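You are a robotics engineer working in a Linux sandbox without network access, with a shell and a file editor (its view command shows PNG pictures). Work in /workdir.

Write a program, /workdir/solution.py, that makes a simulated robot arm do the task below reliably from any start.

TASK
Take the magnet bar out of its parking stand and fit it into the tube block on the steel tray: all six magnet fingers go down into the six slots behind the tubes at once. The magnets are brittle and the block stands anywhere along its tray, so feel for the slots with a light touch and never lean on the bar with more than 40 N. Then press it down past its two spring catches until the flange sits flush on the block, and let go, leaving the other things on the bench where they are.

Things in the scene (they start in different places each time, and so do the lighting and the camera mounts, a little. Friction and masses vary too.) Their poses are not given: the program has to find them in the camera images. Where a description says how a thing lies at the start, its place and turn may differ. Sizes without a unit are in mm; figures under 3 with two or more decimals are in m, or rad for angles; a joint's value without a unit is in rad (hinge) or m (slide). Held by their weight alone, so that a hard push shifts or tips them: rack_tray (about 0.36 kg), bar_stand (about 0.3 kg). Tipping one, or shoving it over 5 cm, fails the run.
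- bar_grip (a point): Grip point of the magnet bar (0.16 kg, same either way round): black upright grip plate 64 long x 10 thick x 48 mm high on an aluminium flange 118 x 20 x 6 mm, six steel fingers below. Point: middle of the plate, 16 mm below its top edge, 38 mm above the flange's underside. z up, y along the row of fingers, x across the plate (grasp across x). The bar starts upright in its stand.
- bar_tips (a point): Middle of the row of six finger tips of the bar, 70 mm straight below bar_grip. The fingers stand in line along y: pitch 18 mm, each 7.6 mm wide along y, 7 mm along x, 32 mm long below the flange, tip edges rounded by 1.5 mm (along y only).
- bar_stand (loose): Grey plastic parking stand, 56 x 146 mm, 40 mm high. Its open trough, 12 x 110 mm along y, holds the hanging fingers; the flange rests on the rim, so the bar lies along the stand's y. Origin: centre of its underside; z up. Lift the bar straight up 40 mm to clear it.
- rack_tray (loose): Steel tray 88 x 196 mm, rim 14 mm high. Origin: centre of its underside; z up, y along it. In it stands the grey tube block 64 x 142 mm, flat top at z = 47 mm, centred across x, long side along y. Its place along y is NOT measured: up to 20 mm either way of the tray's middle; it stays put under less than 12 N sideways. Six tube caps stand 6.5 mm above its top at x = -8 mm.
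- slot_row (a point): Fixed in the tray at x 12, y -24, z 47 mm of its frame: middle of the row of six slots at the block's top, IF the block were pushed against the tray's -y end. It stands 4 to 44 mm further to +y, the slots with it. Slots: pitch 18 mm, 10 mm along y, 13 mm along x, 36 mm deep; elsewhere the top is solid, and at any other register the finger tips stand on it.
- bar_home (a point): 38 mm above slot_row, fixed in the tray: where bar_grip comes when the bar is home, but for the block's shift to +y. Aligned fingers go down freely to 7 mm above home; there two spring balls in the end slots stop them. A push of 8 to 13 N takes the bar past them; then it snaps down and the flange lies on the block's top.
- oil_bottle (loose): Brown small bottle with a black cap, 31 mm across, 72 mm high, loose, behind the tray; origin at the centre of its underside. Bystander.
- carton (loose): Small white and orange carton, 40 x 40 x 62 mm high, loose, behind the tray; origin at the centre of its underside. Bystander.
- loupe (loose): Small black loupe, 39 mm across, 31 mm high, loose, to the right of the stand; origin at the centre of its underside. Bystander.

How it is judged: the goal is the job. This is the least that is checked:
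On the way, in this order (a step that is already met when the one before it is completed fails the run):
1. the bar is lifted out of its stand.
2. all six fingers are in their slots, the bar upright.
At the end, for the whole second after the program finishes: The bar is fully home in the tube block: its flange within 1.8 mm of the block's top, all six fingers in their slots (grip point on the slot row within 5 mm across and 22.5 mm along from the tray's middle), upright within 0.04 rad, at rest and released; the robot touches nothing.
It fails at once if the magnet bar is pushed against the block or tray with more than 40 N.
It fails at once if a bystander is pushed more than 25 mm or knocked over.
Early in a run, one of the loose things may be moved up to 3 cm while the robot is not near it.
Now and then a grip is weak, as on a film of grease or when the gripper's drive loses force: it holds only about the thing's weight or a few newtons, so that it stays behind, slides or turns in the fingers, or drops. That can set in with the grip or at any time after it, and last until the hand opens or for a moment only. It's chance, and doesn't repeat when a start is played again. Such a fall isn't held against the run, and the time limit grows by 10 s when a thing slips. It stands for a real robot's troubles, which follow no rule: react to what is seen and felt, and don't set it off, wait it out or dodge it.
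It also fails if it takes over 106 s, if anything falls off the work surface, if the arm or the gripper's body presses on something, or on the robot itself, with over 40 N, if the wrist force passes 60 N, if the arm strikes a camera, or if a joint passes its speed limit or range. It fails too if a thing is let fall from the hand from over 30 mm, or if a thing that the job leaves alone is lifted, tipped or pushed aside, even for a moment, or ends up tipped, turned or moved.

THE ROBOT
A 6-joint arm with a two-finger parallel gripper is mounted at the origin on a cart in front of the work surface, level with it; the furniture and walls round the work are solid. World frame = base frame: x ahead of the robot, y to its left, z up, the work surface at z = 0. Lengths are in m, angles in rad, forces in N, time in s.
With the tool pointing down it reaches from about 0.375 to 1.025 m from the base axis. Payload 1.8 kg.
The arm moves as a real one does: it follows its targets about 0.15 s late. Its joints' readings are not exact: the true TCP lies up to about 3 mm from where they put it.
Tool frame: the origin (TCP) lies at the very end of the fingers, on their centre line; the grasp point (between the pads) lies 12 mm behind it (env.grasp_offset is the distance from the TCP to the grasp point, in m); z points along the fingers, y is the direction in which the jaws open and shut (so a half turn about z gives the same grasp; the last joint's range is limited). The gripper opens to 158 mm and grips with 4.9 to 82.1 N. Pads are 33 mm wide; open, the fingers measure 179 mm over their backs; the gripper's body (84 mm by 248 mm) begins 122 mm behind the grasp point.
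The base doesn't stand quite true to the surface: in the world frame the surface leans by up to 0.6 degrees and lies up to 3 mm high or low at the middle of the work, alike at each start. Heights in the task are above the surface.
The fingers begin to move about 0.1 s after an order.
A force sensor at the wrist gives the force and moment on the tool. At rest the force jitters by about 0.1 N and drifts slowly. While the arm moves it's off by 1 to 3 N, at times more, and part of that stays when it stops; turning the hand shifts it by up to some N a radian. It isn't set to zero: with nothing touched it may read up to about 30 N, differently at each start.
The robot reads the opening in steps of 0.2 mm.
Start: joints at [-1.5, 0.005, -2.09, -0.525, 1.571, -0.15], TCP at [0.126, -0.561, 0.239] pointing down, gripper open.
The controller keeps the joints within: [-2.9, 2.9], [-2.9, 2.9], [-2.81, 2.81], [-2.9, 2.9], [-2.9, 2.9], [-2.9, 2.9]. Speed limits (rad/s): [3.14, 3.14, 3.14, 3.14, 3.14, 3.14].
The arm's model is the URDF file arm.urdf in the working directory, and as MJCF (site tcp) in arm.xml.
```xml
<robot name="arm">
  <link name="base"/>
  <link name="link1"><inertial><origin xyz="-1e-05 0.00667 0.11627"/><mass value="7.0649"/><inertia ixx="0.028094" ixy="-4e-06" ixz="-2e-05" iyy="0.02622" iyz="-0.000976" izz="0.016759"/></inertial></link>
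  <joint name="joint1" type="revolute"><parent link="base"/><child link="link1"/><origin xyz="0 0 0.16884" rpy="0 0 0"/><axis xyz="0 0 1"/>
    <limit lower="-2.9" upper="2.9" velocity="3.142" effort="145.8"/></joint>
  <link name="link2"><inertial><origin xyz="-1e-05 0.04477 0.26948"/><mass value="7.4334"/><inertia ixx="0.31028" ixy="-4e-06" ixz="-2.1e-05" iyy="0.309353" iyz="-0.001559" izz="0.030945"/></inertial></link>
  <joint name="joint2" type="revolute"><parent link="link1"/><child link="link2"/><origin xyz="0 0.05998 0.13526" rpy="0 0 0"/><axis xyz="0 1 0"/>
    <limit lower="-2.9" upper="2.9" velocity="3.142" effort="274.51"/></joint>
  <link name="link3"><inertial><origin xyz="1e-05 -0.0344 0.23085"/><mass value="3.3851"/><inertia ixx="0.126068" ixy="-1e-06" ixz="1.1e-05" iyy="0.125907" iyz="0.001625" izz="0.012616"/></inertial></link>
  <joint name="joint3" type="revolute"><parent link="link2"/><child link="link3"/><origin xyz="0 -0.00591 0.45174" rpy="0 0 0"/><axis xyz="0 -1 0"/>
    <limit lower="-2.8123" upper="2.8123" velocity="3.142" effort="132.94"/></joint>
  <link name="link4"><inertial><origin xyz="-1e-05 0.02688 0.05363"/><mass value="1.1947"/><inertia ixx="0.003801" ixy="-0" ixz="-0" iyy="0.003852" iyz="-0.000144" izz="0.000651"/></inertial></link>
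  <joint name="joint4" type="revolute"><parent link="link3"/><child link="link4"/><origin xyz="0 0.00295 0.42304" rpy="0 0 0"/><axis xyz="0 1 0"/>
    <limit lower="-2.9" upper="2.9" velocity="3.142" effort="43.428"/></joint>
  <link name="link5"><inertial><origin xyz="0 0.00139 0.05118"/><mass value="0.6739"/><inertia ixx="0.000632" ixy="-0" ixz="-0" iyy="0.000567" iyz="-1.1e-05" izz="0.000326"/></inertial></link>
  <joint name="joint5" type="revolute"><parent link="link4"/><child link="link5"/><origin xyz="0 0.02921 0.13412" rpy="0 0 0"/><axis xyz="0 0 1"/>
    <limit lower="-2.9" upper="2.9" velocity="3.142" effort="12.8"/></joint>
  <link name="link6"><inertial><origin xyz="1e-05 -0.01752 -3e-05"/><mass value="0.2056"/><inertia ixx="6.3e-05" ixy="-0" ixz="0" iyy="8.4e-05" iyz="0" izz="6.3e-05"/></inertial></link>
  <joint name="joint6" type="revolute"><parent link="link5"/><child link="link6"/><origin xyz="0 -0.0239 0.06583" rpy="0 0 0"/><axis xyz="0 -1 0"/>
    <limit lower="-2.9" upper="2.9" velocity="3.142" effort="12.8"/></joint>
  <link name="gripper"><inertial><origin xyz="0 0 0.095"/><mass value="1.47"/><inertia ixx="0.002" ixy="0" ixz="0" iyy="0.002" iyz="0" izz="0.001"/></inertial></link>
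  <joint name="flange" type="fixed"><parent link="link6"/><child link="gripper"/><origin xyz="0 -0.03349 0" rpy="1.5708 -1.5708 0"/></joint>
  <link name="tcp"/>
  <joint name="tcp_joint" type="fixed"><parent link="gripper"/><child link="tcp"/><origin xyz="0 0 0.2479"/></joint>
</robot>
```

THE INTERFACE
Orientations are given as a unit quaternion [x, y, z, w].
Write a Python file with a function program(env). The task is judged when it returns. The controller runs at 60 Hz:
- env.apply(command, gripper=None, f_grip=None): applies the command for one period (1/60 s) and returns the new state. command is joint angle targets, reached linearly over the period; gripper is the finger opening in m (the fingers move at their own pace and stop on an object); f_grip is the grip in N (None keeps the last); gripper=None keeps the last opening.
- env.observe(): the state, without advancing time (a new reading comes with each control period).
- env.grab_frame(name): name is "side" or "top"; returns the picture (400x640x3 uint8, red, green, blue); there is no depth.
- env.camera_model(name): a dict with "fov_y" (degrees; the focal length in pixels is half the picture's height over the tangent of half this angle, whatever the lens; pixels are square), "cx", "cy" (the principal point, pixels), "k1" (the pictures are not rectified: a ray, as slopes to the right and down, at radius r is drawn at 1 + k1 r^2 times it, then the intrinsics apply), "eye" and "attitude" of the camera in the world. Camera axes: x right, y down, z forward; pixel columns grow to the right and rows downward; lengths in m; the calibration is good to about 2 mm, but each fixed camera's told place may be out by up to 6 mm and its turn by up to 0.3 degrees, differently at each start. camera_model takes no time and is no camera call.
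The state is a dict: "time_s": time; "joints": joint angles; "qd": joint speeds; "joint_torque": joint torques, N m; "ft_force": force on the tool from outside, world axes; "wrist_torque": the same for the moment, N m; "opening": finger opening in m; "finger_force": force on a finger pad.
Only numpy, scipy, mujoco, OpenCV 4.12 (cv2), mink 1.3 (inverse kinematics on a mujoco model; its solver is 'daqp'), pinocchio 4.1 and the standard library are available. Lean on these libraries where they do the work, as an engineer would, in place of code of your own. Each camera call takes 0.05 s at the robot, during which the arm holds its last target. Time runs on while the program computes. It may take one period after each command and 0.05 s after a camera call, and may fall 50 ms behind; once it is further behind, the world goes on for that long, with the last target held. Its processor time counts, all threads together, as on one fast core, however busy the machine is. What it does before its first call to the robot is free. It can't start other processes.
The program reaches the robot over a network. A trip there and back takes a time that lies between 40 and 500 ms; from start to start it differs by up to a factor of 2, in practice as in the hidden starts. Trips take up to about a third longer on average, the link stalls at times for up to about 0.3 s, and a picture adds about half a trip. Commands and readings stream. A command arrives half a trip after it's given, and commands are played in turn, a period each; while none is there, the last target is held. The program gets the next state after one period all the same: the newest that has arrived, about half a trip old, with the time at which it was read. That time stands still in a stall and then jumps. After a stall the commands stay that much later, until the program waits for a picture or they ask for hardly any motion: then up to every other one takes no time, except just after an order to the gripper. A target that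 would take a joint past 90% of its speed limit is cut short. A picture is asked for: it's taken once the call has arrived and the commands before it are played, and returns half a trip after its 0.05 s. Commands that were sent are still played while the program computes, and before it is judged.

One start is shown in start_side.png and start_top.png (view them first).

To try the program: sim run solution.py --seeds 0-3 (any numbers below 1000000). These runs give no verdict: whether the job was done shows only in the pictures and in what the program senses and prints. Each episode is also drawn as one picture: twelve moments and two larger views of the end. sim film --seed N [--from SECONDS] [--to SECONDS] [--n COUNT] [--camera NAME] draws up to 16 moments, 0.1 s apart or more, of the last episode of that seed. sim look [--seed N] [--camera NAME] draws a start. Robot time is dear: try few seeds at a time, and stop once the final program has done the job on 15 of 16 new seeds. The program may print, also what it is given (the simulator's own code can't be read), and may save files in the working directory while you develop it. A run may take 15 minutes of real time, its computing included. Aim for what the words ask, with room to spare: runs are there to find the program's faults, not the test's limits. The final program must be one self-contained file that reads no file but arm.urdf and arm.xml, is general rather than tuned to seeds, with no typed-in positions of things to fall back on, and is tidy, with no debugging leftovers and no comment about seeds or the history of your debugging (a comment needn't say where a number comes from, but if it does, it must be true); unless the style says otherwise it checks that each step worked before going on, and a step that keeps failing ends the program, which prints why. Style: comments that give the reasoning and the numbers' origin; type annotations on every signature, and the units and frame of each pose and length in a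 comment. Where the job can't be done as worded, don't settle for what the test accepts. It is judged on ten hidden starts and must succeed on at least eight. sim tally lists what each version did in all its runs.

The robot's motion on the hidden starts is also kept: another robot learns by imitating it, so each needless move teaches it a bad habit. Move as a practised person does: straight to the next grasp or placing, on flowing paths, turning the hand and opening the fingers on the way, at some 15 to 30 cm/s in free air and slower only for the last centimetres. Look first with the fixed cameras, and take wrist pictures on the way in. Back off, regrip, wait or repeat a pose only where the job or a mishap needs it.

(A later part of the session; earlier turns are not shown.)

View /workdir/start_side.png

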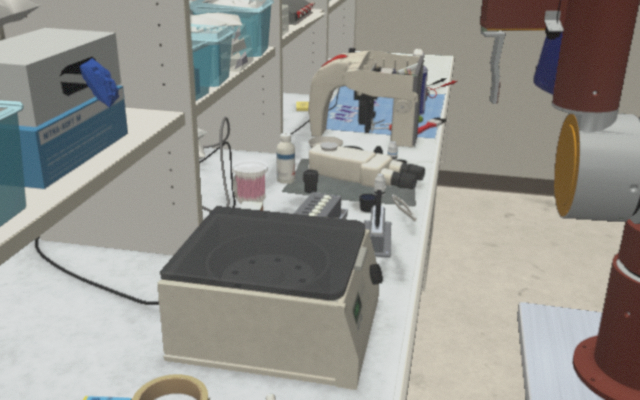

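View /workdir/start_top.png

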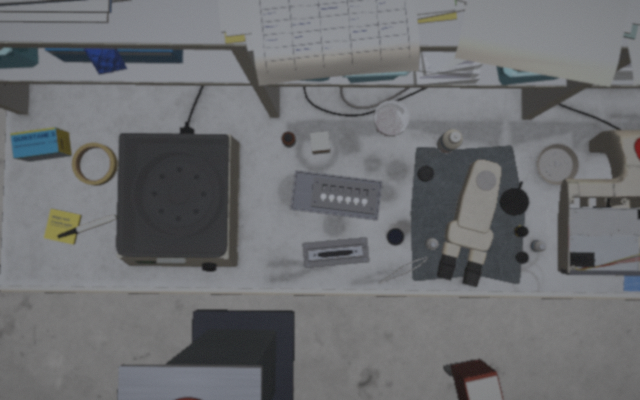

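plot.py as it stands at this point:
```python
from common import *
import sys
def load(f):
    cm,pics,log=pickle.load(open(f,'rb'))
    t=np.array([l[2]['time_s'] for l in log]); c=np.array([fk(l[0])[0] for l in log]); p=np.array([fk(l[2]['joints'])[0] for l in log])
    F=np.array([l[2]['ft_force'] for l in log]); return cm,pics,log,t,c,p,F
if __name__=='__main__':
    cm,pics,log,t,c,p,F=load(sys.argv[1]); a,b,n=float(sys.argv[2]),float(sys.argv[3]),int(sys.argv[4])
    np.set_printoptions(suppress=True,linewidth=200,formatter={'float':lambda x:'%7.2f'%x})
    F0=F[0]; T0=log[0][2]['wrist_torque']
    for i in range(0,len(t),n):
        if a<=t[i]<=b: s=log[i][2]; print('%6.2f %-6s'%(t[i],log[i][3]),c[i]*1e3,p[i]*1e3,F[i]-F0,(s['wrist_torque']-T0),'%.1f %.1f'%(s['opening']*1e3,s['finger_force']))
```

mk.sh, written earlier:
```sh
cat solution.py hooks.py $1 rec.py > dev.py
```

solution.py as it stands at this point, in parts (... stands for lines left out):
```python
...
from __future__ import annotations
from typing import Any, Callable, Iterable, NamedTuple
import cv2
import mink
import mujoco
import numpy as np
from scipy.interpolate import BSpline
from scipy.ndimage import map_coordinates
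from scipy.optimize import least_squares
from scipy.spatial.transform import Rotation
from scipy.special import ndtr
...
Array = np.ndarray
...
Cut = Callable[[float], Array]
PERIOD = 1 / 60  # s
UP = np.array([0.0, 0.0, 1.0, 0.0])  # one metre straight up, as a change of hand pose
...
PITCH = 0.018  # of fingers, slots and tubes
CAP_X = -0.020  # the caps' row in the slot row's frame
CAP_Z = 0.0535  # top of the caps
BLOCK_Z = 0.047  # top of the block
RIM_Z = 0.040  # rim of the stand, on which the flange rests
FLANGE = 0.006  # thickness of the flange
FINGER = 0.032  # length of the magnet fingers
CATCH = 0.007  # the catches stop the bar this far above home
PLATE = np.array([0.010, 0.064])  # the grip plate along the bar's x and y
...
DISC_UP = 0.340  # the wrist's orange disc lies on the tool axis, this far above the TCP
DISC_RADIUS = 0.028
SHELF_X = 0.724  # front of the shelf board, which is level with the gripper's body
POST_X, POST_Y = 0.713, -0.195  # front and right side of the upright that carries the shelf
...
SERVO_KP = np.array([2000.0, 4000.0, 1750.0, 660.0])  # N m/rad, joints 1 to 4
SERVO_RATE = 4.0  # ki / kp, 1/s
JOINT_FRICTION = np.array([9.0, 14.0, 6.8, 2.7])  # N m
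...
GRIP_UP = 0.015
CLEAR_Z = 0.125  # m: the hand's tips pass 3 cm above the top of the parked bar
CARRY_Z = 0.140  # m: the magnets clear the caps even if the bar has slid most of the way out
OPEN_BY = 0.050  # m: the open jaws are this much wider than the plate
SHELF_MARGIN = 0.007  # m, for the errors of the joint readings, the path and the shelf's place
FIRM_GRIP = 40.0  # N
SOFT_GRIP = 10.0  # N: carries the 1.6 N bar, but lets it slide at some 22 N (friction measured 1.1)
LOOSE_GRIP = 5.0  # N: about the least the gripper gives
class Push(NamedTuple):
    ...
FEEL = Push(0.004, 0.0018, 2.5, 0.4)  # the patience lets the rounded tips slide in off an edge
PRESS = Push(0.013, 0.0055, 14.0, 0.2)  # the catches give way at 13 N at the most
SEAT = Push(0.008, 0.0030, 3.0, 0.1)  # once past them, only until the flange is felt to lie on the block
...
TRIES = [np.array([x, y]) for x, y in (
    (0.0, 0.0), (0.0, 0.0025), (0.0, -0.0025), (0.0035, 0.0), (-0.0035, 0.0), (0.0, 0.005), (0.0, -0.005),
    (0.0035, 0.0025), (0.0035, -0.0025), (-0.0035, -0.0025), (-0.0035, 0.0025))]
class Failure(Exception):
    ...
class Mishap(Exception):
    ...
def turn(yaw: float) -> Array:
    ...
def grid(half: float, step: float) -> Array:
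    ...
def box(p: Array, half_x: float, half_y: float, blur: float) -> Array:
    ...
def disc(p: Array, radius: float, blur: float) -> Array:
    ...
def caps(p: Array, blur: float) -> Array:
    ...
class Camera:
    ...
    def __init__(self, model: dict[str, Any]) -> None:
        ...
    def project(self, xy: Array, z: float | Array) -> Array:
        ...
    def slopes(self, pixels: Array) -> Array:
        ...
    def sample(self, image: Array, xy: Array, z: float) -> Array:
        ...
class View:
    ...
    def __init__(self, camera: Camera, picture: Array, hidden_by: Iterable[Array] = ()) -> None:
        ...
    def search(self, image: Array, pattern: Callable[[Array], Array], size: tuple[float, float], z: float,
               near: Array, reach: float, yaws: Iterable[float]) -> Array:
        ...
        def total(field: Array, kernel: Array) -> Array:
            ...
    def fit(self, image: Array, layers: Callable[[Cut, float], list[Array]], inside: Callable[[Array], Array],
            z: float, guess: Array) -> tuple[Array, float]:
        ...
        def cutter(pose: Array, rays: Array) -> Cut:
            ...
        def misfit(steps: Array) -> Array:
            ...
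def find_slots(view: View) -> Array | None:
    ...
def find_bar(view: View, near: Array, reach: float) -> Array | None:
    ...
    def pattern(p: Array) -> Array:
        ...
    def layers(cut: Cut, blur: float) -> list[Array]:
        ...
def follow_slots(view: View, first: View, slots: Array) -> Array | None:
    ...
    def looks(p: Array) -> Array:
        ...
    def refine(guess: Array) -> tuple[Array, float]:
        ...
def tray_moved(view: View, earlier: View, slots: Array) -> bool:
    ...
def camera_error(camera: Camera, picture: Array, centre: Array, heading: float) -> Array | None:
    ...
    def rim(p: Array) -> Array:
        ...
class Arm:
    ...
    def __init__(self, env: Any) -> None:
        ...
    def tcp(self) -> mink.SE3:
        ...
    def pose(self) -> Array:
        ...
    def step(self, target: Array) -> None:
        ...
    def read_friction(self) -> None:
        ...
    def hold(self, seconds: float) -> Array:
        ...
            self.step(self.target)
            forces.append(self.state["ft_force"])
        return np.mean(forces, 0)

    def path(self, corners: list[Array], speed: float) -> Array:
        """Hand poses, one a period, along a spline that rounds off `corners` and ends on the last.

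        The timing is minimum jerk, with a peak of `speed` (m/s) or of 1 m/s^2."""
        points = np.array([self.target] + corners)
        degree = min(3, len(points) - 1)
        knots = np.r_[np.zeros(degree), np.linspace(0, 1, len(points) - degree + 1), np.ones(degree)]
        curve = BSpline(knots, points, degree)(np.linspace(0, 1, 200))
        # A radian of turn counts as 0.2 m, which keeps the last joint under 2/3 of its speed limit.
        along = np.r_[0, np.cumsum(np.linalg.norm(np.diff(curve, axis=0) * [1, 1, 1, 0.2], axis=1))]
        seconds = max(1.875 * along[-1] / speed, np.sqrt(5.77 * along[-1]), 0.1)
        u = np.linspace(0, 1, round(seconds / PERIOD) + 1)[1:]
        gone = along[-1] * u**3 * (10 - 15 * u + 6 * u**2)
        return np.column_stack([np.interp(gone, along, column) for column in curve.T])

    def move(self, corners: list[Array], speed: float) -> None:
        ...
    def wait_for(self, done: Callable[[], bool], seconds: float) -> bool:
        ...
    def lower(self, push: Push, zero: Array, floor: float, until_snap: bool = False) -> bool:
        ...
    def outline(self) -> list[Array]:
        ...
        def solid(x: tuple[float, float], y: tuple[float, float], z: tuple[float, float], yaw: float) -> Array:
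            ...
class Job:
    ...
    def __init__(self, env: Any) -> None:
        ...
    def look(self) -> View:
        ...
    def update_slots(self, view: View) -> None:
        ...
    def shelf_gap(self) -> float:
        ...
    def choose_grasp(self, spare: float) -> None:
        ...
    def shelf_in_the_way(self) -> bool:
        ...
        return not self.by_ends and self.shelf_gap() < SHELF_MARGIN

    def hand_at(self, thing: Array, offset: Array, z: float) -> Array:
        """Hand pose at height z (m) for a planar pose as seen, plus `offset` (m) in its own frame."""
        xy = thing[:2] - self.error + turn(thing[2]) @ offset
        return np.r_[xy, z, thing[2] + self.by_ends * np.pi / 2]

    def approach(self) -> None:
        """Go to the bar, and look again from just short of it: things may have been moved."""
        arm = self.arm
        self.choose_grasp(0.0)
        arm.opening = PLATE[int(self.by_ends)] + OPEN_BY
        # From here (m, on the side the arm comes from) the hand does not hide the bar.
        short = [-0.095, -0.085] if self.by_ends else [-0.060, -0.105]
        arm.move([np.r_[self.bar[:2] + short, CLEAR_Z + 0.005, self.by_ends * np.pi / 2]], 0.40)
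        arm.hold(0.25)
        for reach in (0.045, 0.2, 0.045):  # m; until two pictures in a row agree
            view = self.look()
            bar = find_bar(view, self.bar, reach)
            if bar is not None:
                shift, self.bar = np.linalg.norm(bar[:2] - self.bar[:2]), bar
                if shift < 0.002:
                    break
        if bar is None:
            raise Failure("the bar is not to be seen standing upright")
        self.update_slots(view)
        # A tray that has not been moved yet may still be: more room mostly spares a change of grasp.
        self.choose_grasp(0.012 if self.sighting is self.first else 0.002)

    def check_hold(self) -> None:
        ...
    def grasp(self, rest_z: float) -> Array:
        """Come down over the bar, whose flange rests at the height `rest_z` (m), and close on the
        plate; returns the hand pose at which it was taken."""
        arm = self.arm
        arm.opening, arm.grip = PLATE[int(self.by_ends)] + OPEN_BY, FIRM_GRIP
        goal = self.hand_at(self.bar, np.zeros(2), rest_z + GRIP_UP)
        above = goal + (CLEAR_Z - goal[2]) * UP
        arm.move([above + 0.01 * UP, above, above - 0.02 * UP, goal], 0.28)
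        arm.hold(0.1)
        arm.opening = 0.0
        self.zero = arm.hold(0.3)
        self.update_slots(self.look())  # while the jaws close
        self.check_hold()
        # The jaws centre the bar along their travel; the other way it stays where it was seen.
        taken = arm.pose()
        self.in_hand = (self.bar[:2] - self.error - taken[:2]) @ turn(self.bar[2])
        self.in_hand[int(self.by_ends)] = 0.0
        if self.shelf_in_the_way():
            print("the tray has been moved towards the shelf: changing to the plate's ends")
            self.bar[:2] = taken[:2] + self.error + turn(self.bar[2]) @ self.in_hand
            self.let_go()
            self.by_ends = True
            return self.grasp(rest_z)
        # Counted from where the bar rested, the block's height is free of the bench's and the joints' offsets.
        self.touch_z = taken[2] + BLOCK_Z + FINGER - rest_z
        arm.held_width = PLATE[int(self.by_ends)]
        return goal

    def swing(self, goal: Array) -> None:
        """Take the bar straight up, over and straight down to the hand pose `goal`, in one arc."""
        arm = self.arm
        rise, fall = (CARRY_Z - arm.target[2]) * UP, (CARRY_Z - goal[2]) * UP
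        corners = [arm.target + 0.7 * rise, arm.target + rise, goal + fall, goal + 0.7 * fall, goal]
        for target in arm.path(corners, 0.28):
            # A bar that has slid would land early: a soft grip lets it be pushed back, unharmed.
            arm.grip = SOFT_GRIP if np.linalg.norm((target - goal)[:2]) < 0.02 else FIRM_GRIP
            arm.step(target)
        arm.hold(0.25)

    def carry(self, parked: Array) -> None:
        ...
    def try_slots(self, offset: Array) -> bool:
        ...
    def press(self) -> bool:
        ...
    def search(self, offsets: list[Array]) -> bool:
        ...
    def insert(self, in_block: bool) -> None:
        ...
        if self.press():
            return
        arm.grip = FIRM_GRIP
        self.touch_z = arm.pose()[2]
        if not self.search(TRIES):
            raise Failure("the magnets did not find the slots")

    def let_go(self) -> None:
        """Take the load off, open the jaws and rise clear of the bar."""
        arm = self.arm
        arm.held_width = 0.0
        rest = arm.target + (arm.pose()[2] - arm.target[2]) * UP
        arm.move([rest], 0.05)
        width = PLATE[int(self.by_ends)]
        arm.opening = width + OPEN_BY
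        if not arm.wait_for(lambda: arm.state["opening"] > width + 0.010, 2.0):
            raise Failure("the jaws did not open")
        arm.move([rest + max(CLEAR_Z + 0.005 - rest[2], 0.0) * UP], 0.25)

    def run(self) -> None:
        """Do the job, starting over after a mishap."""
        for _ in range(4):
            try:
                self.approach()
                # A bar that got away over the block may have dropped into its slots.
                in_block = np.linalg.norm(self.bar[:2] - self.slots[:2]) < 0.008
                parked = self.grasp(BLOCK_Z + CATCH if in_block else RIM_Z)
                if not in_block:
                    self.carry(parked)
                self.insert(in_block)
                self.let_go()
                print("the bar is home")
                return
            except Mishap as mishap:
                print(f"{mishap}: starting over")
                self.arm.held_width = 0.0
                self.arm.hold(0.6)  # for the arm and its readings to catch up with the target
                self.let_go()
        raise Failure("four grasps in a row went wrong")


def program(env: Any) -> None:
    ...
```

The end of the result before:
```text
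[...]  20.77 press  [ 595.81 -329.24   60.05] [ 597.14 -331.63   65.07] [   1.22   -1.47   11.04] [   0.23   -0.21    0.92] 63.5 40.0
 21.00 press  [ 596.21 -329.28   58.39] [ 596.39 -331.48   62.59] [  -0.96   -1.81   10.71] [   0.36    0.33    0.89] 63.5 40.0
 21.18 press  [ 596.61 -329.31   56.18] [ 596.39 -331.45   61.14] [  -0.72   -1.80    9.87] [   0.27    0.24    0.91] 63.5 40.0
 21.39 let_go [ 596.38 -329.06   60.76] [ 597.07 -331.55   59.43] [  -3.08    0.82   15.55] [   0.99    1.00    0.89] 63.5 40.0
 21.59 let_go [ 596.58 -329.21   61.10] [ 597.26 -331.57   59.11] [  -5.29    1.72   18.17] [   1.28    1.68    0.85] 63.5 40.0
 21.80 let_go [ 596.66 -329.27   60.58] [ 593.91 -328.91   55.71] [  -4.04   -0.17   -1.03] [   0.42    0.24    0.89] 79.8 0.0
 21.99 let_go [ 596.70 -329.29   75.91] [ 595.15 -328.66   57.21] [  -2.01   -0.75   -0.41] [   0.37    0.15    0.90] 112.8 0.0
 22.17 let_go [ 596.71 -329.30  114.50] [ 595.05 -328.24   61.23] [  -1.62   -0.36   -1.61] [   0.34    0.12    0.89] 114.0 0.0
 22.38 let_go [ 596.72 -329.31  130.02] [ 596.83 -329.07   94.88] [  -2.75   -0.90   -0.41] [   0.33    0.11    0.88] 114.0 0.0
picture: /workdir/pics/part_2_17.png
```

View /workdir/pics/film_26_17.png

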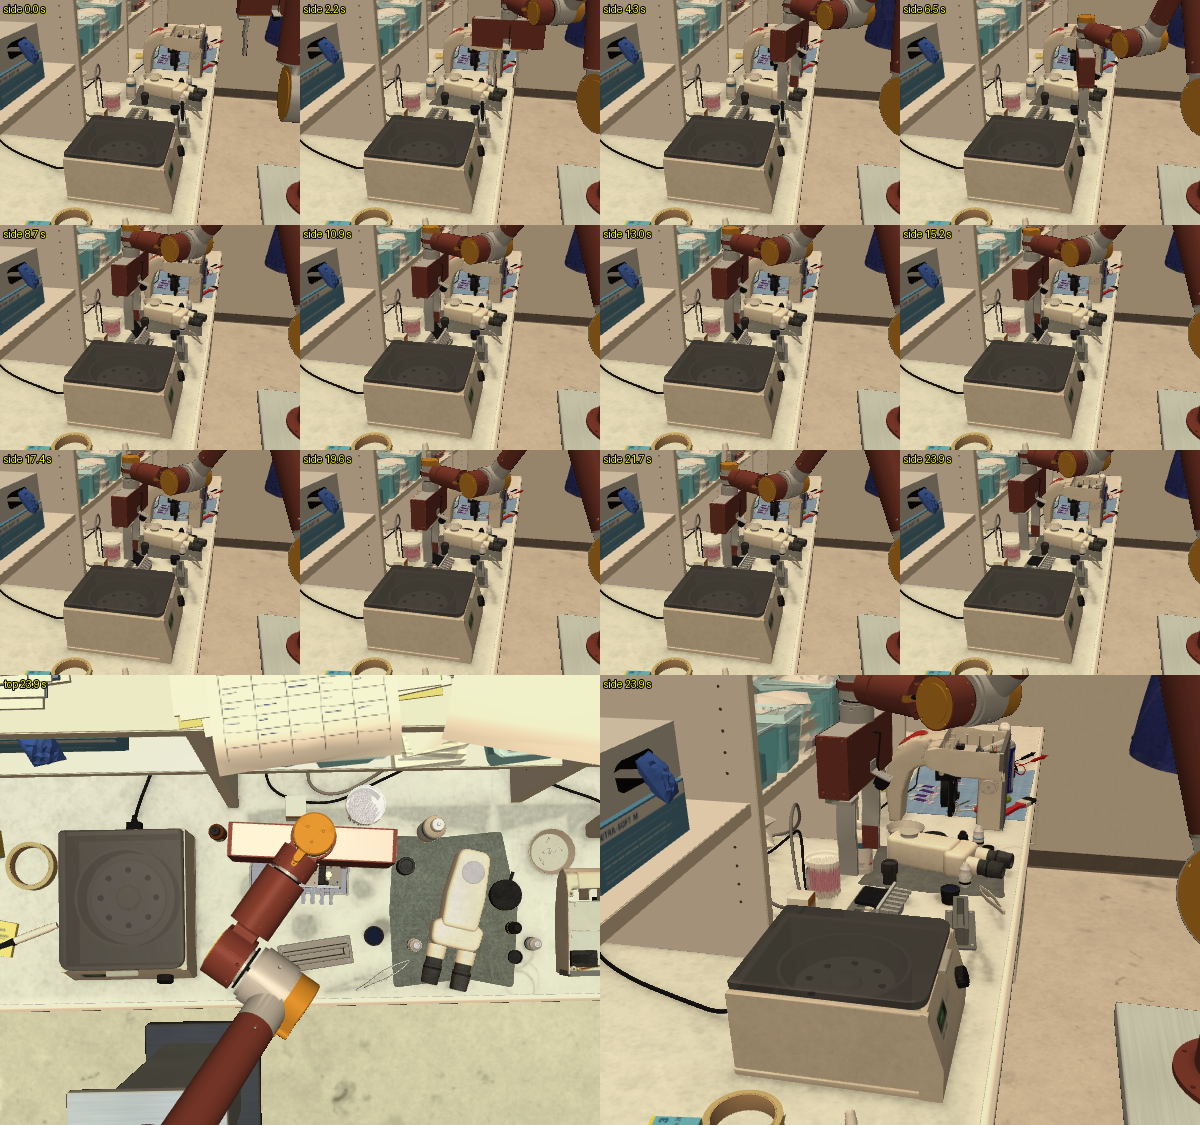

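```bash
cd /workdir; python - <<'E'
s=open('solution.py').read()
def rep(a,b):
    global s
    assert s.count(a)==1,a
    s=s.replace(a,b)
i=s.index("        The timing is minimum jerk"); j=s.index("    def move(")
s=s[:i]+'''        It goes at up to `speed` (m/s), and slower in the bends and at the ends."""
        points = np.array([self.target] + corners)
        degree = min(3, len(points) - 1)
        knots = np.r_[np.zeros(degree), np.linspace(0, 1, len(points) - degree + 1), np.ones(degree)]
        curve = BSpline(knots, points, degree)(np.linspace(0, 1, 200))
        # A radian of turn counts as 0.16 m, which keeps the last joint under 2/3 of its speed limit.
        chords = np.diff(curve, axis=0) * [1, 1, 1, 0.16]
        lengths = np.maximum(np.linalg.norm(chords, axis=1), 1e-9)
        along = np.r_[0, np.cumsum(lengths)]
        bend = np.linalg.norm(np.diff(chords[:, :3] / lengths[:, None], axis=0), axis=1) / lengths[1:]  # 1/m
        # Squared speeds, limited by the bends, then by speeding up and by braking.
        square = np.r_[0, np.minimum(speed**2, ACCELERATION / np.maximum(bend, 1e-9)), 0]
        gain = 2 * ACCELERATION * along
        square = np.minimum.accumulate(square - gain) + gain
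        square = np.minimum.accumulate((square + gain)[::-1])[::-1] - gain
        pace = np.sqrt(np.maximum(square, 0.0))
        times = np.r_[0, np.cumsum(2 * lengths / np.maximum(pace[1:] + pace[:-1], 1e-6))]
        blend = 10  # periods of moving average, to take out the jerks
        gone = np.interp(PERIOD * np.arange(2 - blend, times[-1] / PERIOD + blend), times, along)
        gone = np.convolve(gone, np.ones(blend) / blend, "valid")
        return np.column_stack([np.interp(gone, along, column) for column in curve.T])

'''+s[j:]
rep("OPEN_BY = ","ACCELERATION = 0.9  # m/s^2: adds less than a tenth to the load on the grip\nOPEN_BY = ")
rep("corners = [arm.target + 0.7 * rise, arm.target + rise, goal + fall, goal + 0.7 * fall, goal]\n        for target in arm.path(corners, 0.28):",
"""way = goal + fall - arm.target - rise
        corners = [arm.target + 0.4 * rise, arm.target + 0.75 * rise, arm.target + rise,
                   arm.target + rise + 0.3 * way, goal + fall - 0.3 * way, goal + fall, goal + 0.5 * fall, goal]
        for target in arm.path(corners, 0.25):""")
rep('''        # From here (m, on the side the arm comes from) the hand does not hide the bar.
        short = [-0.095, -0.085] if self.by_ends else [-0.060, -0.105]
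        arm.move([np.r_[self.bar[:2] + short, CLEAR_Z + 0.005, self.by_ends * np.pi / 2]], 0.40)
''','''        arm.move([self.beside(self.bar, self.by_ends * np.pi / 2)], 0.30)
''')
rep('''    def approach(self)''','''    def beside(self, thing: Array, yaw: float) -> Array:
        """Hand pose, on the side the arm comes from, in which it does not hide a planar pose."""
        offset = [-0.095, -0.085] if self.by_ends else [-0.060, -0.105]  # m
        return np.r_[thing[:2] + offset, CLEAR_Z + 0.005, yaw]

    def approach(self)''')
rep('''    def let_go(self) -> None:
        """Take the load off, open the jaws and rise clear of the bar."""''','''    def let_go(self, then: Array | None = None) -> None:
        """Take the load off, open the jaws and rise clear of the bar, on the way to the hand pose `then`."""''')
rep('''        arm.move([rest + max(CLEAR_Z + 0.005 - rest[2], 0.0) * UP], 0.25)
''','''        rise = max(CLEAR_Z + 0.005 - rest[2], 0.0) * UP
        arm.move([rest + rise] if then is None else [rest + 0.6 * rise, rest + 0.9 * rise, rest + rise, then], 0.25)

    def finish(self) -> None:
        """Let go, draw back and see that the bar stands in the slots."""
        self.let_go(self.beside(self.slots, self.arm.target[3]))
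        self.arm.hold(0.25)
        bar = find_bar(self.look(), self.slots, 0.02)
        if bar is None or np.linalg.norm(bar[:2] - self.slots[:2]) > IN_SLOTS:
            raise Failure("after letting go, the bar is not seen upright in the slots")
''')
rep('''                self.let_go()
                print("the bar is home")''','''                self.finish()
                print("the bar is home")''')
rep("self.slots[:2]) < 0.008","self.slots[:2]) < IN_SLOTS")
rep("OPEN_BY = ","IN_SLOTS = 0.008  # m: a bar seen this near the slot row is in it (3 mm of play; half a pitch is 9)\nOPEN_BY = ")
rep("goal], 0.28)","goal], 0.25)")
open('solution.py','w').write(s)
E
cat >> hooks.py <<'E'
_fb=find_bar
def find_bar(v,n,r):
    b=_fb(v,n,r)
    if r==0.02: print('  final',None if b is None else _mm(np.r_[(b-n)[:2]@turn(n[2]),(b-n)[2]]))
    return b
E
python - <<'E'
import solution as S, numpy as np
np.set_printoptions(suppress=True,precision=1,linewidth=150)
class E:
    L=[]
    def observe(s): return dict(joints=np.array([-1.5,0.005,-2.09,-0.525,1.571,-0.15]),opening=0.15,ft_force=np.zeros(3))
    def apply(s,q,**k): s.L.append(a.target); return dict(s.observe(),joints=q)
e=E(); a=S.Arm(e); j=S.Job.__new__(S.Job); j.arm=a
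def show(n):
    L=np.array(e.L); e.L.clear(); v=np.diff(L,axis=0)*60; print(n,len(L)/60,np.linalg.norm(v[:,:3],axis=1).max().round(2),abs(v[:,3]).max().round(2),(np.linalg.norm(np.diff(v[:,:3],axis=0),axis=1).max()*60).round(2)); return L*1e3
a.move([np.array([0.34,-0.40,0.13,0])],0.3); show('app')
for yaw in (0.,2.2):
    a.move([np.array([0.34,-0.40,0.13,0])],0.3); e.L.clear()
    g=np.array([0.4,-0.295,0.055,yaw]); ab=g+0.07*S.UP; a.move([ab+0.01*S.UP,ab,ab-0.02*S.UP,g],0.25); print(show('down')[-50::5])
j.swing(np.array([0.58,-0.3,0.104,1.6])); print(show('swing')[::7])
a.move([a.target],0.05); a.move([a.target+0.003*S.UP],0.05); print(show('tiny')[-2:])
E
```

```text
app 1.4666666666666666 0.3 0.23 0.98
down 1.3833333333333333 0.25 0.0 1.71
[[ 383.5 -323.9  131.9    0. ]
 [ 392.  -309.1  131.     0. ]
 [ 397.6 -299.3  129.     0. ]
 [ 400.  -295.   123.9    0. ]
 [ 400.  -295.   114.3    0. ]
 [ 400.  -295.    99.     0. ]
 [ 400.  -295.    81.1    0. ]
 [ 400.  -295.    66.6    0. ]
 [ 400.  -295.    58.3    0. ]
 [ 400.  -295.    55.4    0. ]]
down 2.3666666666666667 0.22 1.48 1.78
[[ 393.8 -305.9  130.6 1972.3]
 [ 396.7 -300.7  129.5 2080.5]
 [ 398.8 -297.   127.9 2157.5]
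 [ 400.  -295.   123.8 2199.5]
 [ 400.  -295.   114.2 2200. ]
 [ 400.  -295.    99.  2200. ]
 [ 400.  -295.    81.2 2200. ]
 [ 400.  -295.    66.6 2200. ]
 [ 400.  -295.    58.3 2200. ]
 [ 400.  -295.    55.4 2200. ]]
swing 2.1166666666666667 0.23 0.74 1.33
[[ 400.  -295.    55.1 2200. ]
 [ 400.  -295.    57.8 2200. ]
 [ 400.  -295.    69.8 2200. ]
 [ 400.  -295.    93.4 2200. ]
 [ 400.  -295.   118.3 2200. ]
 [ 404.1 -295.1  133.5 2186.2]
 [ 419.5 -295.5  138.8 2134.9]
 [ 443.3 -296.2  140.  2055.5]
 [ 469.1 -296.9  140.  1969.8]
 [ 494.8 -297.6  140.  1884. ]
 [ 520.5 -298.3  140.  1798.2]
 [ 546.  -299.1  139.7 1713.2]
 [ 567.2 -299.6  137.  1642.8]
 [ 578.2 -299.9  127.3 1606.1]
 [ 580.  -300.   112.2 1600.1]
 [ 580.  -300.   104.8 1600. ]
 [ 580.  -300.   104.  1600. ]
 [ 580.  -300.   104.  1600. ]
 [ 580.  -300.   104.  1600. ]]
tiny 0.43333333333333335 0.02 0.0 0.29
[[ 580. -300.  107. 1600.]
 [ 580. -300.  107. 1600.]]
```

```bash
cd /workdir; python - <<'E'
s=open('solution.py').read()
a="[above + 0.01 * UP, above, above - 0.02 * UP, goal]"; assert a in s
s=s.replace(a,"[above + 0.015 * UP, above, goal]"); open('solution.py','w').write(s)
E
run(){ echo "FAULTS=[$1]" > f0.py; sh mk.sh "f0.py fault.py"; sim run dev.py --seeds $2 | grep -v -e data/run; }
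run "('slide',0.012)" 16-17;  run "('late',20)" 13-14; run "('moved',0)" 15
```

```text
seed 16: ran (16.32 s, 0.63 s of it while the program computed)
  peaks (forces smoothed over 0.04 s; joint_speed as a share of its limit): {'wrist_N': 23.45, 'joint_speed': 0.43}
  printed:
      FAULT ('slide', 0.012)
      [2.6] approach bar [393.9, -336.4, -692.7] ends False err [-6.2, -3.4] slots [568.9, -274.1, -62.0] moved [-6.3, -17.7, 2.5] gap 22.5
      [4.9] grasp in_hand [0.0, -0.4] touch 94.7 err [-5.7, -3.2] slots [568.9, -274.1, -62.0] moved [-6.3, -17.7, 2.5] gap 23.1
      [7.5] carry err [-5.4, -3.8]
      [10.0] try_slots True z -2.5 off [0.0, 1.3]
      [12.1] press True z 17.0 off [3.5, 0.5] F [-6.8  4.3 22.3]
      [14.2] let_go 
      final [3.0, -3.2, 2.3]
    the bar is home
seed 17: ran (15.83 s, 0.73 s of it while the program computed)
  peaks (forces smoothed over 0.04 s; joint_speed as a share of its limit): {'wrist_N': 17.88, 'joint_speed': 0.4}
  printed:
      FAULT ('slide', 0.012)
      [2.4] approach bar [403.2, -339.8, 167.1] ends True err [-6.0, 3.1] slots [580.6, -304.5, -62.4] moved [0.0, 0.0, 0.0] gap 11.0
      [5.1] grasp in_hand [-0.7, 0.0] touch 94.9 err [-5.7, 3.6] slots [581.4, -322.1, -56.3] moved [0.8, -17.6, 6.1] gap 10.7
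      [7.6] carry err [-5.3, 2.8]
      [9.8] try_slots True z -2.5 off [-0.3, 0.2]
      [11.9] press True z 17.3 off [4.1, 0.2] F [-3.8  3.1 18.5]
      [13.8] let_go 
      final [2.9, -3.1, -3.4]
    the bar is home
seed 16 drawn, picture: /workdir/pics/film_30_16.png
seed 17 drawn, picture: /workdir/pics/film_30_17.png
2 run
seed 13: ran (23.82 s, 1.22 s of it while the program computed)
  peaks (forces smoothed over 0.04 s; joint_speed as a share of its limit): {'wrist_N': 20.05, 'joint_speed': 0.26}
  printed:
      FAULT ('late', 20)
      [2.5] approach bar [373.5, -267.6, 88.5] ends False err [4.6, 3.1] slots [531.5, -306.2, -107.0] moved [-6.1, -27.4, -0.5] gap 69.3
      [4.8] grasp in_hand [0.0, -0.5] touch 94.6 err [5.3, 3.8] slots [531.5, -306.2, -107.0] moved [-6.1, -27.4, -0.5] gap 70.0
      [7.4] carry err [5.3, 3.0]
    the bar slipped out of the hand: starting over
      [9.1] let_go 
      [12.3] approach bar [531.7, -305.6, -103.6] ends False err [4.9, 3.1] slots [531.5, -306.2, -107.0] moved [-6.1, -27.4, -0.5] gap 69.6
      [15.2] grasp in_hand [0.0, 0.1] touch 94.2 err [5.6, 3.1] slots [531.5, -306.2, -107.0] moved [-6.1, -27.4, -0.5] gap 70.4
    the bar may have slid in the hand: settling it
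      [19.4] press True z -7.8 off [2.4, -0.1] F [-5.9  3.7 19.8]
      [21.5] let_go 
      final [-15.1, 0.7, -42.8]
    stopped: after letting go, the bar is not seen upright in the slots
seed 14: ran (23.9 s, 1.18 s of it while the program computed)
  peaks (forces smoothed over 0.04 s; joint_speed as a share of its limit): {'wrist_N': 20.46, 'joint_speed': 0.41}
  printed:
      FAULT ('late', 20)
      [2.6] approach bar [468.0, -321.7, 177.3] ends True err [-2.2, 5.8] slots [579.8, -277.1, 164.9] moved [0.0, 0.0, 0.0] gap 12.7
      [5.6] grasp in_hand [-0.6, 0.0] touch 95.1 err [-2.5, 6.5] slots [601.3, -282.5, 165.7] moved [21.4, -5.4, 0.8] gap -9.0
      [8.0] carry err [-2.1, 6.8]
    the bar slipped out of the hand: starting over
      [9.9] let_go 
      [12.9] approach bar [602.6, -281.9, 180.0] ends True err [-2.1, 6.0] slots [601.3, -282.5, 165.7] moved [21.4, -5.4, 0.8] gap -8.7
      [15.5] grasp in_hand [0.1, 0.0] touch 94.4 err [-2.2, 6.9] slots [601.3, -282.5, 165.7] moved [21.4, -5.4, 0.8] gap -8.7
    the bar may have slid in the hand: settling it
      [19.6] press True z -8.1 off [5.1, -0.2] F [-5.1  2.9 19.6]
      [21.7] let_go 
      final [-0.8, 21.2, -28.3]
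    stopped: after letting go, the bar is not seen upright in the slots
seed 13 drawn, picture: /workdir/pics/film_32_13.png
seed 14 drawn, picture: /workdir/pics/film_32_14.png
2 run
seed 15: ran (20.26 s, 0.57 s of it while the program computed)
  peaks (forces smoothed over 0.04 s; joint_speed as a share of its limit): {'wrist_N': 11.67, 'joint_speed': 0.3}
  printed:
      FAULT ('moved', 0)
      [2.5] approach bar [399.6, -266.3, 322.4] ends False err [0.5, 1.6] slots [547.0, -291.8, -200.4] moved [0.0, 0.0, 0.0] gap 47.6
      [4.6] grasp in_hand [0.0, -0.4] touch 94.8 err [0.5, 2.2] slots [566.7, -275.4, -199.4] moved [19.7, 16.4, 1.0] gap 27.9
    the tray has been moved: going back for a clear look
      [11.3] carry err [1.0, 1.5]
      [13.5] try_slots True z -2.5 off [-0.0, -0.0]
      [16.3] press True z -0.3 off [0.7, -0.0] F [-1.1  2.2  6.6]
      [18.2] let_go 
      final [0.9, 0.5, 12.7]
    the bar is home
seed 15 drawn, picture: /workdir/pics/film_33_15.png
1 run
```

```bash
cd /workdir; for f in $(ls data/run* | tail -3 | head -2); do python plot.py $f 7.5 22 14 | cut -c1-150; echo; done
```

View /workdir/pics/film_32_13.png

```text
  8.05        [ 604.17 -288.86  104.90] [ 604.55 -289.34  105.63] [   0.86    0.12    0.08] [  -0.03   -0.15   -0.33] 0.5 0.0
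  8.30        [ 604.26 -288.92  105.00] [ 604.26 -288.63  105.16] [   0.41    0.02    0.65] [  -0.02   -0.14   -0.33] 0.5 0.0
  8.54        [ 604.30 -288.95  105.04] [ 604.11 -288.52  104.62] [   0.30   -0.03    0.43] [  -0.01   -0.14   -0.32] 0.5 0.0
  8.74 let_go [ 604.31 -288.96  104.57] [ 604.10 -288.52  104.60] [   0.64    0.08    0.63] [  -0.01   -0.13   -0.32] 0.5 0.0
  9.01 let_go [ 604.32 -288.96  104.56] [ 604.02 -288.49  104.51] [   0.38    0.09    0.27] [  -0.00   -0.13   -0.33] 0.5 0.0
  9.22 let_go [ 604.32 -288.96  104.57] [ 604.03 -288.48  104.51] [   0.49    0.24    0.32] [   0.00   -0.12   -0.32] 25.8 0.0
  9.46 let_go [ 605.09 -289.46  108.79] [ 604.22 -288.57  104.21] [   0.58    0.11    0.14] [  -0.00   -0.14   -0.31] 94.9 0.0
  9.70 let_go [ 605.33 -289.61  125.67] [ 604.27 -288.65  104.29] [   0.34   -0.03    0.47] [  -0.00   -0.14   -0.32] 113.9 0.0
  9.94 approa [ 602.87 -290.01  129.75] [ 604.37 -288.82  110.66] [   0.41   -0.12   -1.50] [  -0.02   -0.14   -0.32] 114.0 0.0
 10.16 approa [ 587.43 -298.46  129.61] [ 606.65 -290.06  130.92] [   0.89   -0.00    1.41] [  -0.02   -0.16   -0.33] 114.0 0.0
 10.41 approa [ 535.09 -324.46  129.85] [ 600.09 -291.82  130.70] [   2.32   -0.27    0.75] [   0.03   -0.28   -0.31] 114.0 0.0
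 10.64 approa [ 473.35 -355.70  129.95] [ 562.29 -309.82  129.72] [   0.65    1.18    0.58] [   0.01   -0.21   -0.31] 114.0 0.0
 10.87 approa [ 412.35 -386.72  129.98] [ 509.09 -336.98  130.30] [   2.78    1.68   -0.92] [   0.06   -0.27   -0.31] 114.0 0.0
 11.08 approa [ 376.41 -405.01  129.99] [ 454.33 -365.10  130.76] [   1.53   -0.79    2.14] [   0.01   -0.14   -0.31] 114.0 0.0
 11.33 approa [ 373.02 -406.74  130.00] [ 395.02 -395.41  131.08] [   0.34   -0.52    1.80] [  -0.08    0.01   -0.32] 114.0 0.0
 13.04 grasp  [ 377.08 -405.11  130.39] [ 372.99 -406.97  130.44] [   0.46    0.22    0.13] [  -0.01   -0.11   -0.31] 114.0 0.0
 13.27 grasp  [ 392.58 -396.73  130.93] [ 372.99 -406.97  130.44] [   0.53    0.08    0.13] [  -0.02   -0.12   -0.31] 114.0 0.0
 13.53 grasp  [ 440.43 -372.10  132.40] [ 378.99 -403.64  129.79] [  -1.26   -1.17    0.20] [  -0.06    0.02   -0.32] 114.0 0.0
 13.76 grasp  [ 491.70 -345.80  132.86] [ 413.17 -386.72  131.54] [  -1.52   -0.65    0.02] [  -0.01   -0.10   -0.32] 114.0 0.0
 13.97 grasp  [ 543.11 -319.45  130.44] [ 459.58 -363.00  132.58] [   1.29    0.03   -0.18] [  -0.02   -0.12   -0.31] 114.0 0.0
 14.21 grasp  [ 591.45 -296.01  118.17] [ 510.95 -336.55  131.93] [   1.20    0.47   -1.15] [  -0.02   -0.12   -0.31] 114.0 0.0
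 14.46 grasp  [ 602.63 -286.64   79.87] [ 566.17 -308.71  126.17] [  -0.53   -0.26    1.04] [  -0.00   -0.20   -0.31] 114.0 0.0
 14.68 grasp  [ 603.96 -287.37   68.34] [ 597.63 -290.05  103.35] [   0.88   -0.37    1.63] [   0.02   -0.31   -0.32] 114.0 0.0
 14.91 grasp  [ 604.43 -287.68   68.75] [ 603.76 -287.42   72.29] [   0.98    0.18   -0.15] [  -0.04   -0.18   -0.31] 114.0 0.0
 15.54 press  [ 604.61 -287.80   68.59] [ 604.63 -288.44   69.38] [   0.56   -0.90   -0.23] [  -0.18   -0.12   -0.32] 63.6 40.0
 15.78 press  [ 604.68 -287.85   65.79] [ 604.60 -288.40   69.39] [   0.97   -1.38    0.04] [  -0.34   -0.27   -0.33] 64.0 5.0
 16.02 press  [ 604.62 -287.98   63.60] [ 606.04 -288.72   69.08] [  -2.13    1.26    8.73] [   0.41    0.52   -0.33] 64.0 5.0
 16.07 press  [ 604.46 -288.04   63.89] [ 606.36 -288.73   68.79] [  -2.15    1.56    9.19] [   0.47    0.50   -0.33] 64.0 5.0
 16.47 press  [ 604.30 -287.23   61.11] [ 607.09 -288.61   66.26] [  -0.95    1.60    9.56] [   0.54    0.31   -0.34] 64.0 5.0
 16.72 press  [ 604.15 -287.30   60.51] [ 607.11 -288.61   66.12] [   0.09    1.10    8.70] [   0.39    0.06   -0.34] 64.0 5.0
 16.95 press  [ 604.10 -287.34   59.69] [ 607.34 -288.59   64.41] [   0.13    0.06    9.45] [   0.12   -0.00   -0.35] 64.0 5.0
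 17.18 press  [ 604.10 -287.36   58.38] [ 607.41 -288.60   63.83] [   0.07    0.42    9.55] [   0.15    0.04   -0.35] 64.0 5.0
 17.38 press  [ 604.09 -287.37   57.59] [ 607.50 -288.59   62.54] [   0.29    0.61    9.27] [   0.13   -0.06   -0.34] 64.0 5.0
 17.63 press  [ 604.09 -287.38   56.31] [ 607.54 -288.60   61.72] [   0.06    0.42    9.88] [   0.17   -0.00   -0.34] 64.0 5.0
 17.87 press  [ 604.09 -287.38   55.63] [ 607.59 -288.60   60.67] [  -0.23    0.24    9.47] [   0.12   -0.06   -0.34] 64.0 5.0
 18.11 press  [ 604.09 -287.38   54.44] [ 607.62 -288.61   59.58] [   0.57    0.35    9.38] [   0.13   -0.06   -0.35] 64.0 5.0
 18.33 press  [ 604.09 -287.38   53.41] [ 607.65 -288.62   58.51] [   0.21    0.10    9.18] [   0.14   -0.08   -0.33] 64.0 5.0
 18.54 press  [ 604.09 -287.38   52.31] [ 607.67 -288.63   57.56] [   0.44    0.50    9.22] [   0.12   -0.10   -0.35] 64.0 5.0
 18.80 press  [ 604.09 -287.38   51.22] [ 607.69 -288.64   56.36] [   0.47    0.21    9.33] [   0.13   -0.11   -0.34] 64.0 5.0
 19.04 press  [ 604.09 -287.38   50.15] [ 607.71 -288.65   55.33] [   0.51    0.04    9.10] [   0.12   -0.10   -0.34] 64.0 5.0
 19.25 press  [ 604.09 -287.38   49.12] [ 607.74 -288.66   54.45] [  -0.94    0.91   11.69] [   0.45    0.34   -0.33] 64.0 6.4
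 19.51 press  [ 604.32 -287.86   50.86] [ 608.36 -288.72   54.36] [  -3.14    2.25   17.25] [   1.11    1.08   -0.35] 64.0 9.4
 19.73 let_go [ 605.71 -288.51   54.73] [ 608.70 -288.81   54.33] [  -4.18    2.67   19.24] [   1.42    1.38   -0.35] 64.0 11.3
 19.98 let_go [ 604.43 -287.64   55.41] [ 608.69 -288.81   54.33] [  -3.46    1.98   19.21] [   1.27    1.20   -0.33] 64.0 11.6
 20.22 let_go [ 603.95 -287.32   54.74] [ 607.26 -288.70   54.45] [   2.70   -2.64    6.54] [  -0.41   -0.63   -0.38] 65.0 3.7
 20.31 let_go [ 603.76 -287.19   59.39] [ 606.22 -291.20   54.74] [   0.74   -6.08    6.23] [  -1.26   -0.08   -0.25] 84.6 3.0
 20.68 let_go [ 603.69 -287.14   98.92] [ 607.24 -288.91   54.55] [   1.75   -1.83    8.13] [   0.04   -0.28   -0.38] 114.0 4.0
 20.88 let_go [ 595.25 -291.73  122.24] [ 606.71 -288.51   54.71] [   3.62   -2.47    3.30] [  -0.48   -0.67   -0.39] 114.0 1.5
 21.15 let_go [ 564.36 -320.05  128.90] [ 600.37 -283.92   81.12] [   0.20    0.08   -1.41] [  -0.01   -0.17   -0.33] 114.0 0.0
 21.34 let_go [ 522.20 -354.49  129.85] [ 602.19 -285.10  113.93] [   1.27   -0.30    1.63] [  -0.02   -0.27   -0.33] 114.0 0.0
 21.61 let_go [ 506.51 -367.37  129.96] [ 578.16 -308.21  128.16] [   2.34    1.85   -0.53] [   0.03   -0.22   -0.32] 114.0 0.0
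 21.85        [ 506.24 -367.57  129.98] [ 531.79 -343.76  128.18] [   0.82    0.21   -0.83] [  -0.08   -0.06   -0.31] 114.0 0.0

  7.71        [ 526.20 -309.46  104.55] [ 526.11 -309.09  104.33] [   0.62    0.59    0.07] [   0.05   -0.11    0.39] 0.5 0.0
  7.93        [ 526.24 -309.49  104.59] [ 526.12 -309.09  104.32] [   0.55    0.51    0.04] [   0.05   -0.13    0.37] 0.5 0.0
  8.16 let_go [ 525.69 -309.05  103.79] [ 526.12 -309.09  104.33] [   0.46    0.44    0.13] [   0.06   -0.11    0.38] 0.5 0.0
  8.41 let_go [ 526.04 -309.33  104.12] [ 526.03 -309.21  104.33] [   0.62    0.63   -0.01] [   0.04   -0.12    0.38] 0.5 0.0
  8.64 let_go [ 526.16 -309.43  104.40] [ 525.81 -309.05  103.80] [   0.59    0.75   -0.03] [   0.07   -0.10    0.38] 28.2 0.0
  8.85 let_go [ 527.43 -310.44  120.33] [ 525.86 -309.06  103.80] [   0.61    0.47    0.04] [   0.06   -0.11    0.39] 59.3 0.0
  9.10 let_go [ 526.69 -309.85  130.95] [ 526.23 -309.37  104.61] [   0.35   -0.05   -1.06] [   0.04   -0.15    0.38] 60.0 0.0
  9.34 approa [ 514.97 -313.96  129.54] [ 527.90 -310.77  126.17] [  -0.36   -0.05    0.54] [   0.02   -0.11    0.38] 60.0 0.0
  9.52 approa [ 465.81 -327.76  129.83] [ 526.90 -310.01  130.75] [   0.01    0.49   -0.57] [   0.08   -0.05    0.38] 60.0 0.0
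  9.81 approa [ 399.35 -347.23  129.93] [ 508.38 -313.33  128.91] [   0.27    1.04    0.88] [   0.09   -0.23    0.38] 60.0 0.0
 10.04 approa [ 337.88 -365.40  129.97] [ 454.56 -329.97  129.81] [  -0.09    1.00    0.70] [   0.03   -0.13    0.34] 60.0 0.0
 10.28 approa [ 314.06 -372.45  129.99] [ 388.71 -349.74  130.48] [  -0.76    0.32    1.03] [   0.04   -0.08    0.31] 60.0 0.0
 10.51 approa [ 313.52 -372.61  130.00] [ 332.69 -366.29  130.76] [  -1.82   -0.72    2.11] [  -0.01    0.06    0.28] 60.0 0.0
 12.79 grasp  [ 318.61 -371.05  131.04] [ 313.59 -372.60  130.02] [   0.38    0.40   -0.28] [   0.04   -0.08    0.26] 60.0 0.0
 13.06 grasp  [ 351.16 -361.21  131.89] [ 313.57 -372.58  129.99] [   0.28    0.04    0.13] [   0.05   -0.08    0.26] 60.0 0.0
 13.28 grasp  [ 406.03 -344.78  132.99] [ 318.68 -370.79  129.67] [  -1.27    0.63   -0.38] [   0.03    0.07    0.27] 60.0 0.0
 13.51 grasp  [ 461.50 -328.18  131.32] [ 357.48 -360.72  131.95] [  -1.85   -0.92   -0.19] [   0.05   -0.04    0.30] 60.0 0.0
 13.74 grasp  [ 512.88 -313.80  119.18] [ 411.96 -344.62  132.57] [   2.33    1.00    0.52] [   0.04   -0.12    0.31] 60.0 0.0
 13.99 grasp  [ 524.80 -307.16   80.42] [ 438.79 -334.80  131.34] [  -2.01    0.28   -0.24] [   0.00    0.14    0.34] 60.0 0.0
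 14.20 grasp  [ 526.08 -308.06   68.38] [ 483.75 -322.52  127.91] [   0.49    1.81   -0.43] [   0.04   -0.17    0.37] 60.0 0.0
 14.45 grasp  [ 526.53 -308.43   68.76] [ 520.31 -309.13  100.18] [   1.96   -0.06    1.14] [   0.05   -0.23    0.38] 60.0 0.0
 15.24 press  [ 526.61 -308.51   68.51] [ 526.62 -308.82   69.20] [   0.08    0.54   -0.59] [  -0.05   -0.03    0.39] 9.8 40.0
 15.48 press  [ 526.03 -309.57   65.76] [ 526.66 -308.79   69.21] [   0.42    0.11   -1.21] [  -0.13   -0.14    0.39] 10.0 5.0
 15.72 press  [ 525.32 -310.42   63.56] [ 527.64 -309.31   69.04] [  -2.63    2.93    8.13] [   0.65    0.82    0.32] 10.0 5.0
 15.94 press  [ 525.35 -309.40   62.26] [ 527.83 -310.13   66.82] [  -2.74    1.68    8.29] [   0.34    0.78    0.34] 10.0 5.0
 16.17 press  [ 525.24 -308.64   60.39] [ 527.82 -310.28   65.65] [  -2.28    0.86    8.40] [   0.23    0.72    0.33] 10.0 5.0
 16.42 press  [ 524.92 -308.36   59.35] [ 527.81 -310.31   64.16] [  -2.09    0.62    8.31] [   0.09    0.57    0.33] 10.0 5.0
 16.63 press  [ 524.51 -308.27   57.82] [ 527.81 -310.26   63.07] [  -1.08    0.39    8.47] [   0.01    0.43    0.34] 10.0 5.0
 16.87 press  [ 524.18 -308.27   57.15] [ 527.82 -310.16   62.04] [  -0.56    0.56    8.48] [  -0.03    0.30    0.33] 10.0 5.0
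 17.11 press  [ 523.95 -308.30   55.73] [ 527.83 -310.03   60.97] [  -0.25    0.06    8.37] [  -0.05    0.16    0.33] 10.1 5.0
 17.35 press  [ 523.75 -308.34   55.09] [ 527.84 -309.93   60.20] [   0.51    0.11    8.56] [  -0.06    0.10    0.33] 10.1 5.0
 17.57 press  [ 523.60 -308.38   53.92] [ 527.85 -309.80   59.13] [   0.35    0.17    8.88] [  -0.06    0.02    0.33] 10.1 5.0
 17.80 press  [ 523.47 -308.42   53.26] [ 527.85 -309.73   58.50] [   0.44   -0.26    8.51] [  -0.03   -0.00    0.32] 10.1 5.0
 18.05 press  [ 523.33 -308.47   52.32] [ 527.86 -309.64   57.45] [   0.40   -0.10    8.83] [  -0.03   -0.06    0.34] 10.1 5.0
 18.28 press  [ 523.24 -308.51   51.64] [ 527.87 -309.57   56.74] [   0.54    0.15    8.74] [  -0.02   -0.10    0.33] 10.1 5.0
 18.49 press  [ 523.17 -308.52   50.93] [ 527.87 -309.53   56.24] [   0.61    0.09    8.46] [  -0.01   -0.10    0.33] 10.1 5.0
 18.75 press  [ 523.12 -308.54   50.19] [ 527.88 -309.47   55.34] [   0.75    0.29    8.57] [  -0.01   -0.14    0.33] 10.1 5.0
 18.97 press  [ 523.08 -308.56   49.32] [ 527.88 -309.43   54.59] [   1.01    0.06    8.52] [   0.00   -0.16    0.34] 10.1 5.1
 19.21 press  [ 523.09 -308.66   49.74] [ 527.95 -309.48   54.40] [  -3.82    3.77   17.29] [   1.02    1.21    0.32] 10.1 9.3
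 19.43 let_go [ 523.18 -308.25   51.14] [ 528.45 -309.82   54.37] [  -4.33    4.21   19.16] [   1.12    1.33    0.36] 10.1 10.4
 19.66 let_go [ 523.62 -308.87   55.67] [ 528.53 -309.88   54.38] [  -2.96    3.25   18.53] [   0.90    1.01    0.36] 10.1 10.6
 19.92 let_go [ 522.94 -308.43   54.87] [ 528.23 -309.77   54.51] [   1.52   -0.75    8.86] [  -0.18   -0.39    0.35] 10.0 8.1
 20.13 let_go [ 522.68 -308.26   54.56] [ 527.39 -307.77   54.93] [   3.57   -0.74    4.45] [  -0.14   -1.06    0.39] 22.0 1.9
 20.38 let_go [ 522.58 -308.20   66.77] [ 525.81 -307.25   54.96] [   3.69   -0.68    3.56] [  -0.29   -0.78    0.41] 59.5 1.9
 20.62 let_go [ 522.54 -308.17  110.68] [ 524.05 -306.73   54.88] [   3.42    0.04    2.70] [  -0.09   -0.69    0.40] 60.0 1.3
 20.85 let_go [ 516.21 -320.85  127.10] [ 517.15 -304.16   69.56] [   0.37    1.24   -0.97] [   0.03   -0.09    0.38] 60.0 0.0
 21.07 let_go [ 492.42 -367.74  127.85] [ 519.22 -305.74  110.47] [   1.81    1.48    0.77] [   0.07   -0.17    0.37] 60.0 0.0
 21.32 let_go [ 473.84 -405.99  129.29] [ 510.47 -326.67  124.68] [   2.57    2.12   -0.93] [   0.14   -0.26    0.37] 60.0 0.0
 21.49        [ 471.42 -411.16  129.73] [ 493.64 -363.47  129.51] [   0.38   -0.73   -0.45] [   0.02   -0.13    0.39] 60.0 0.0
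```

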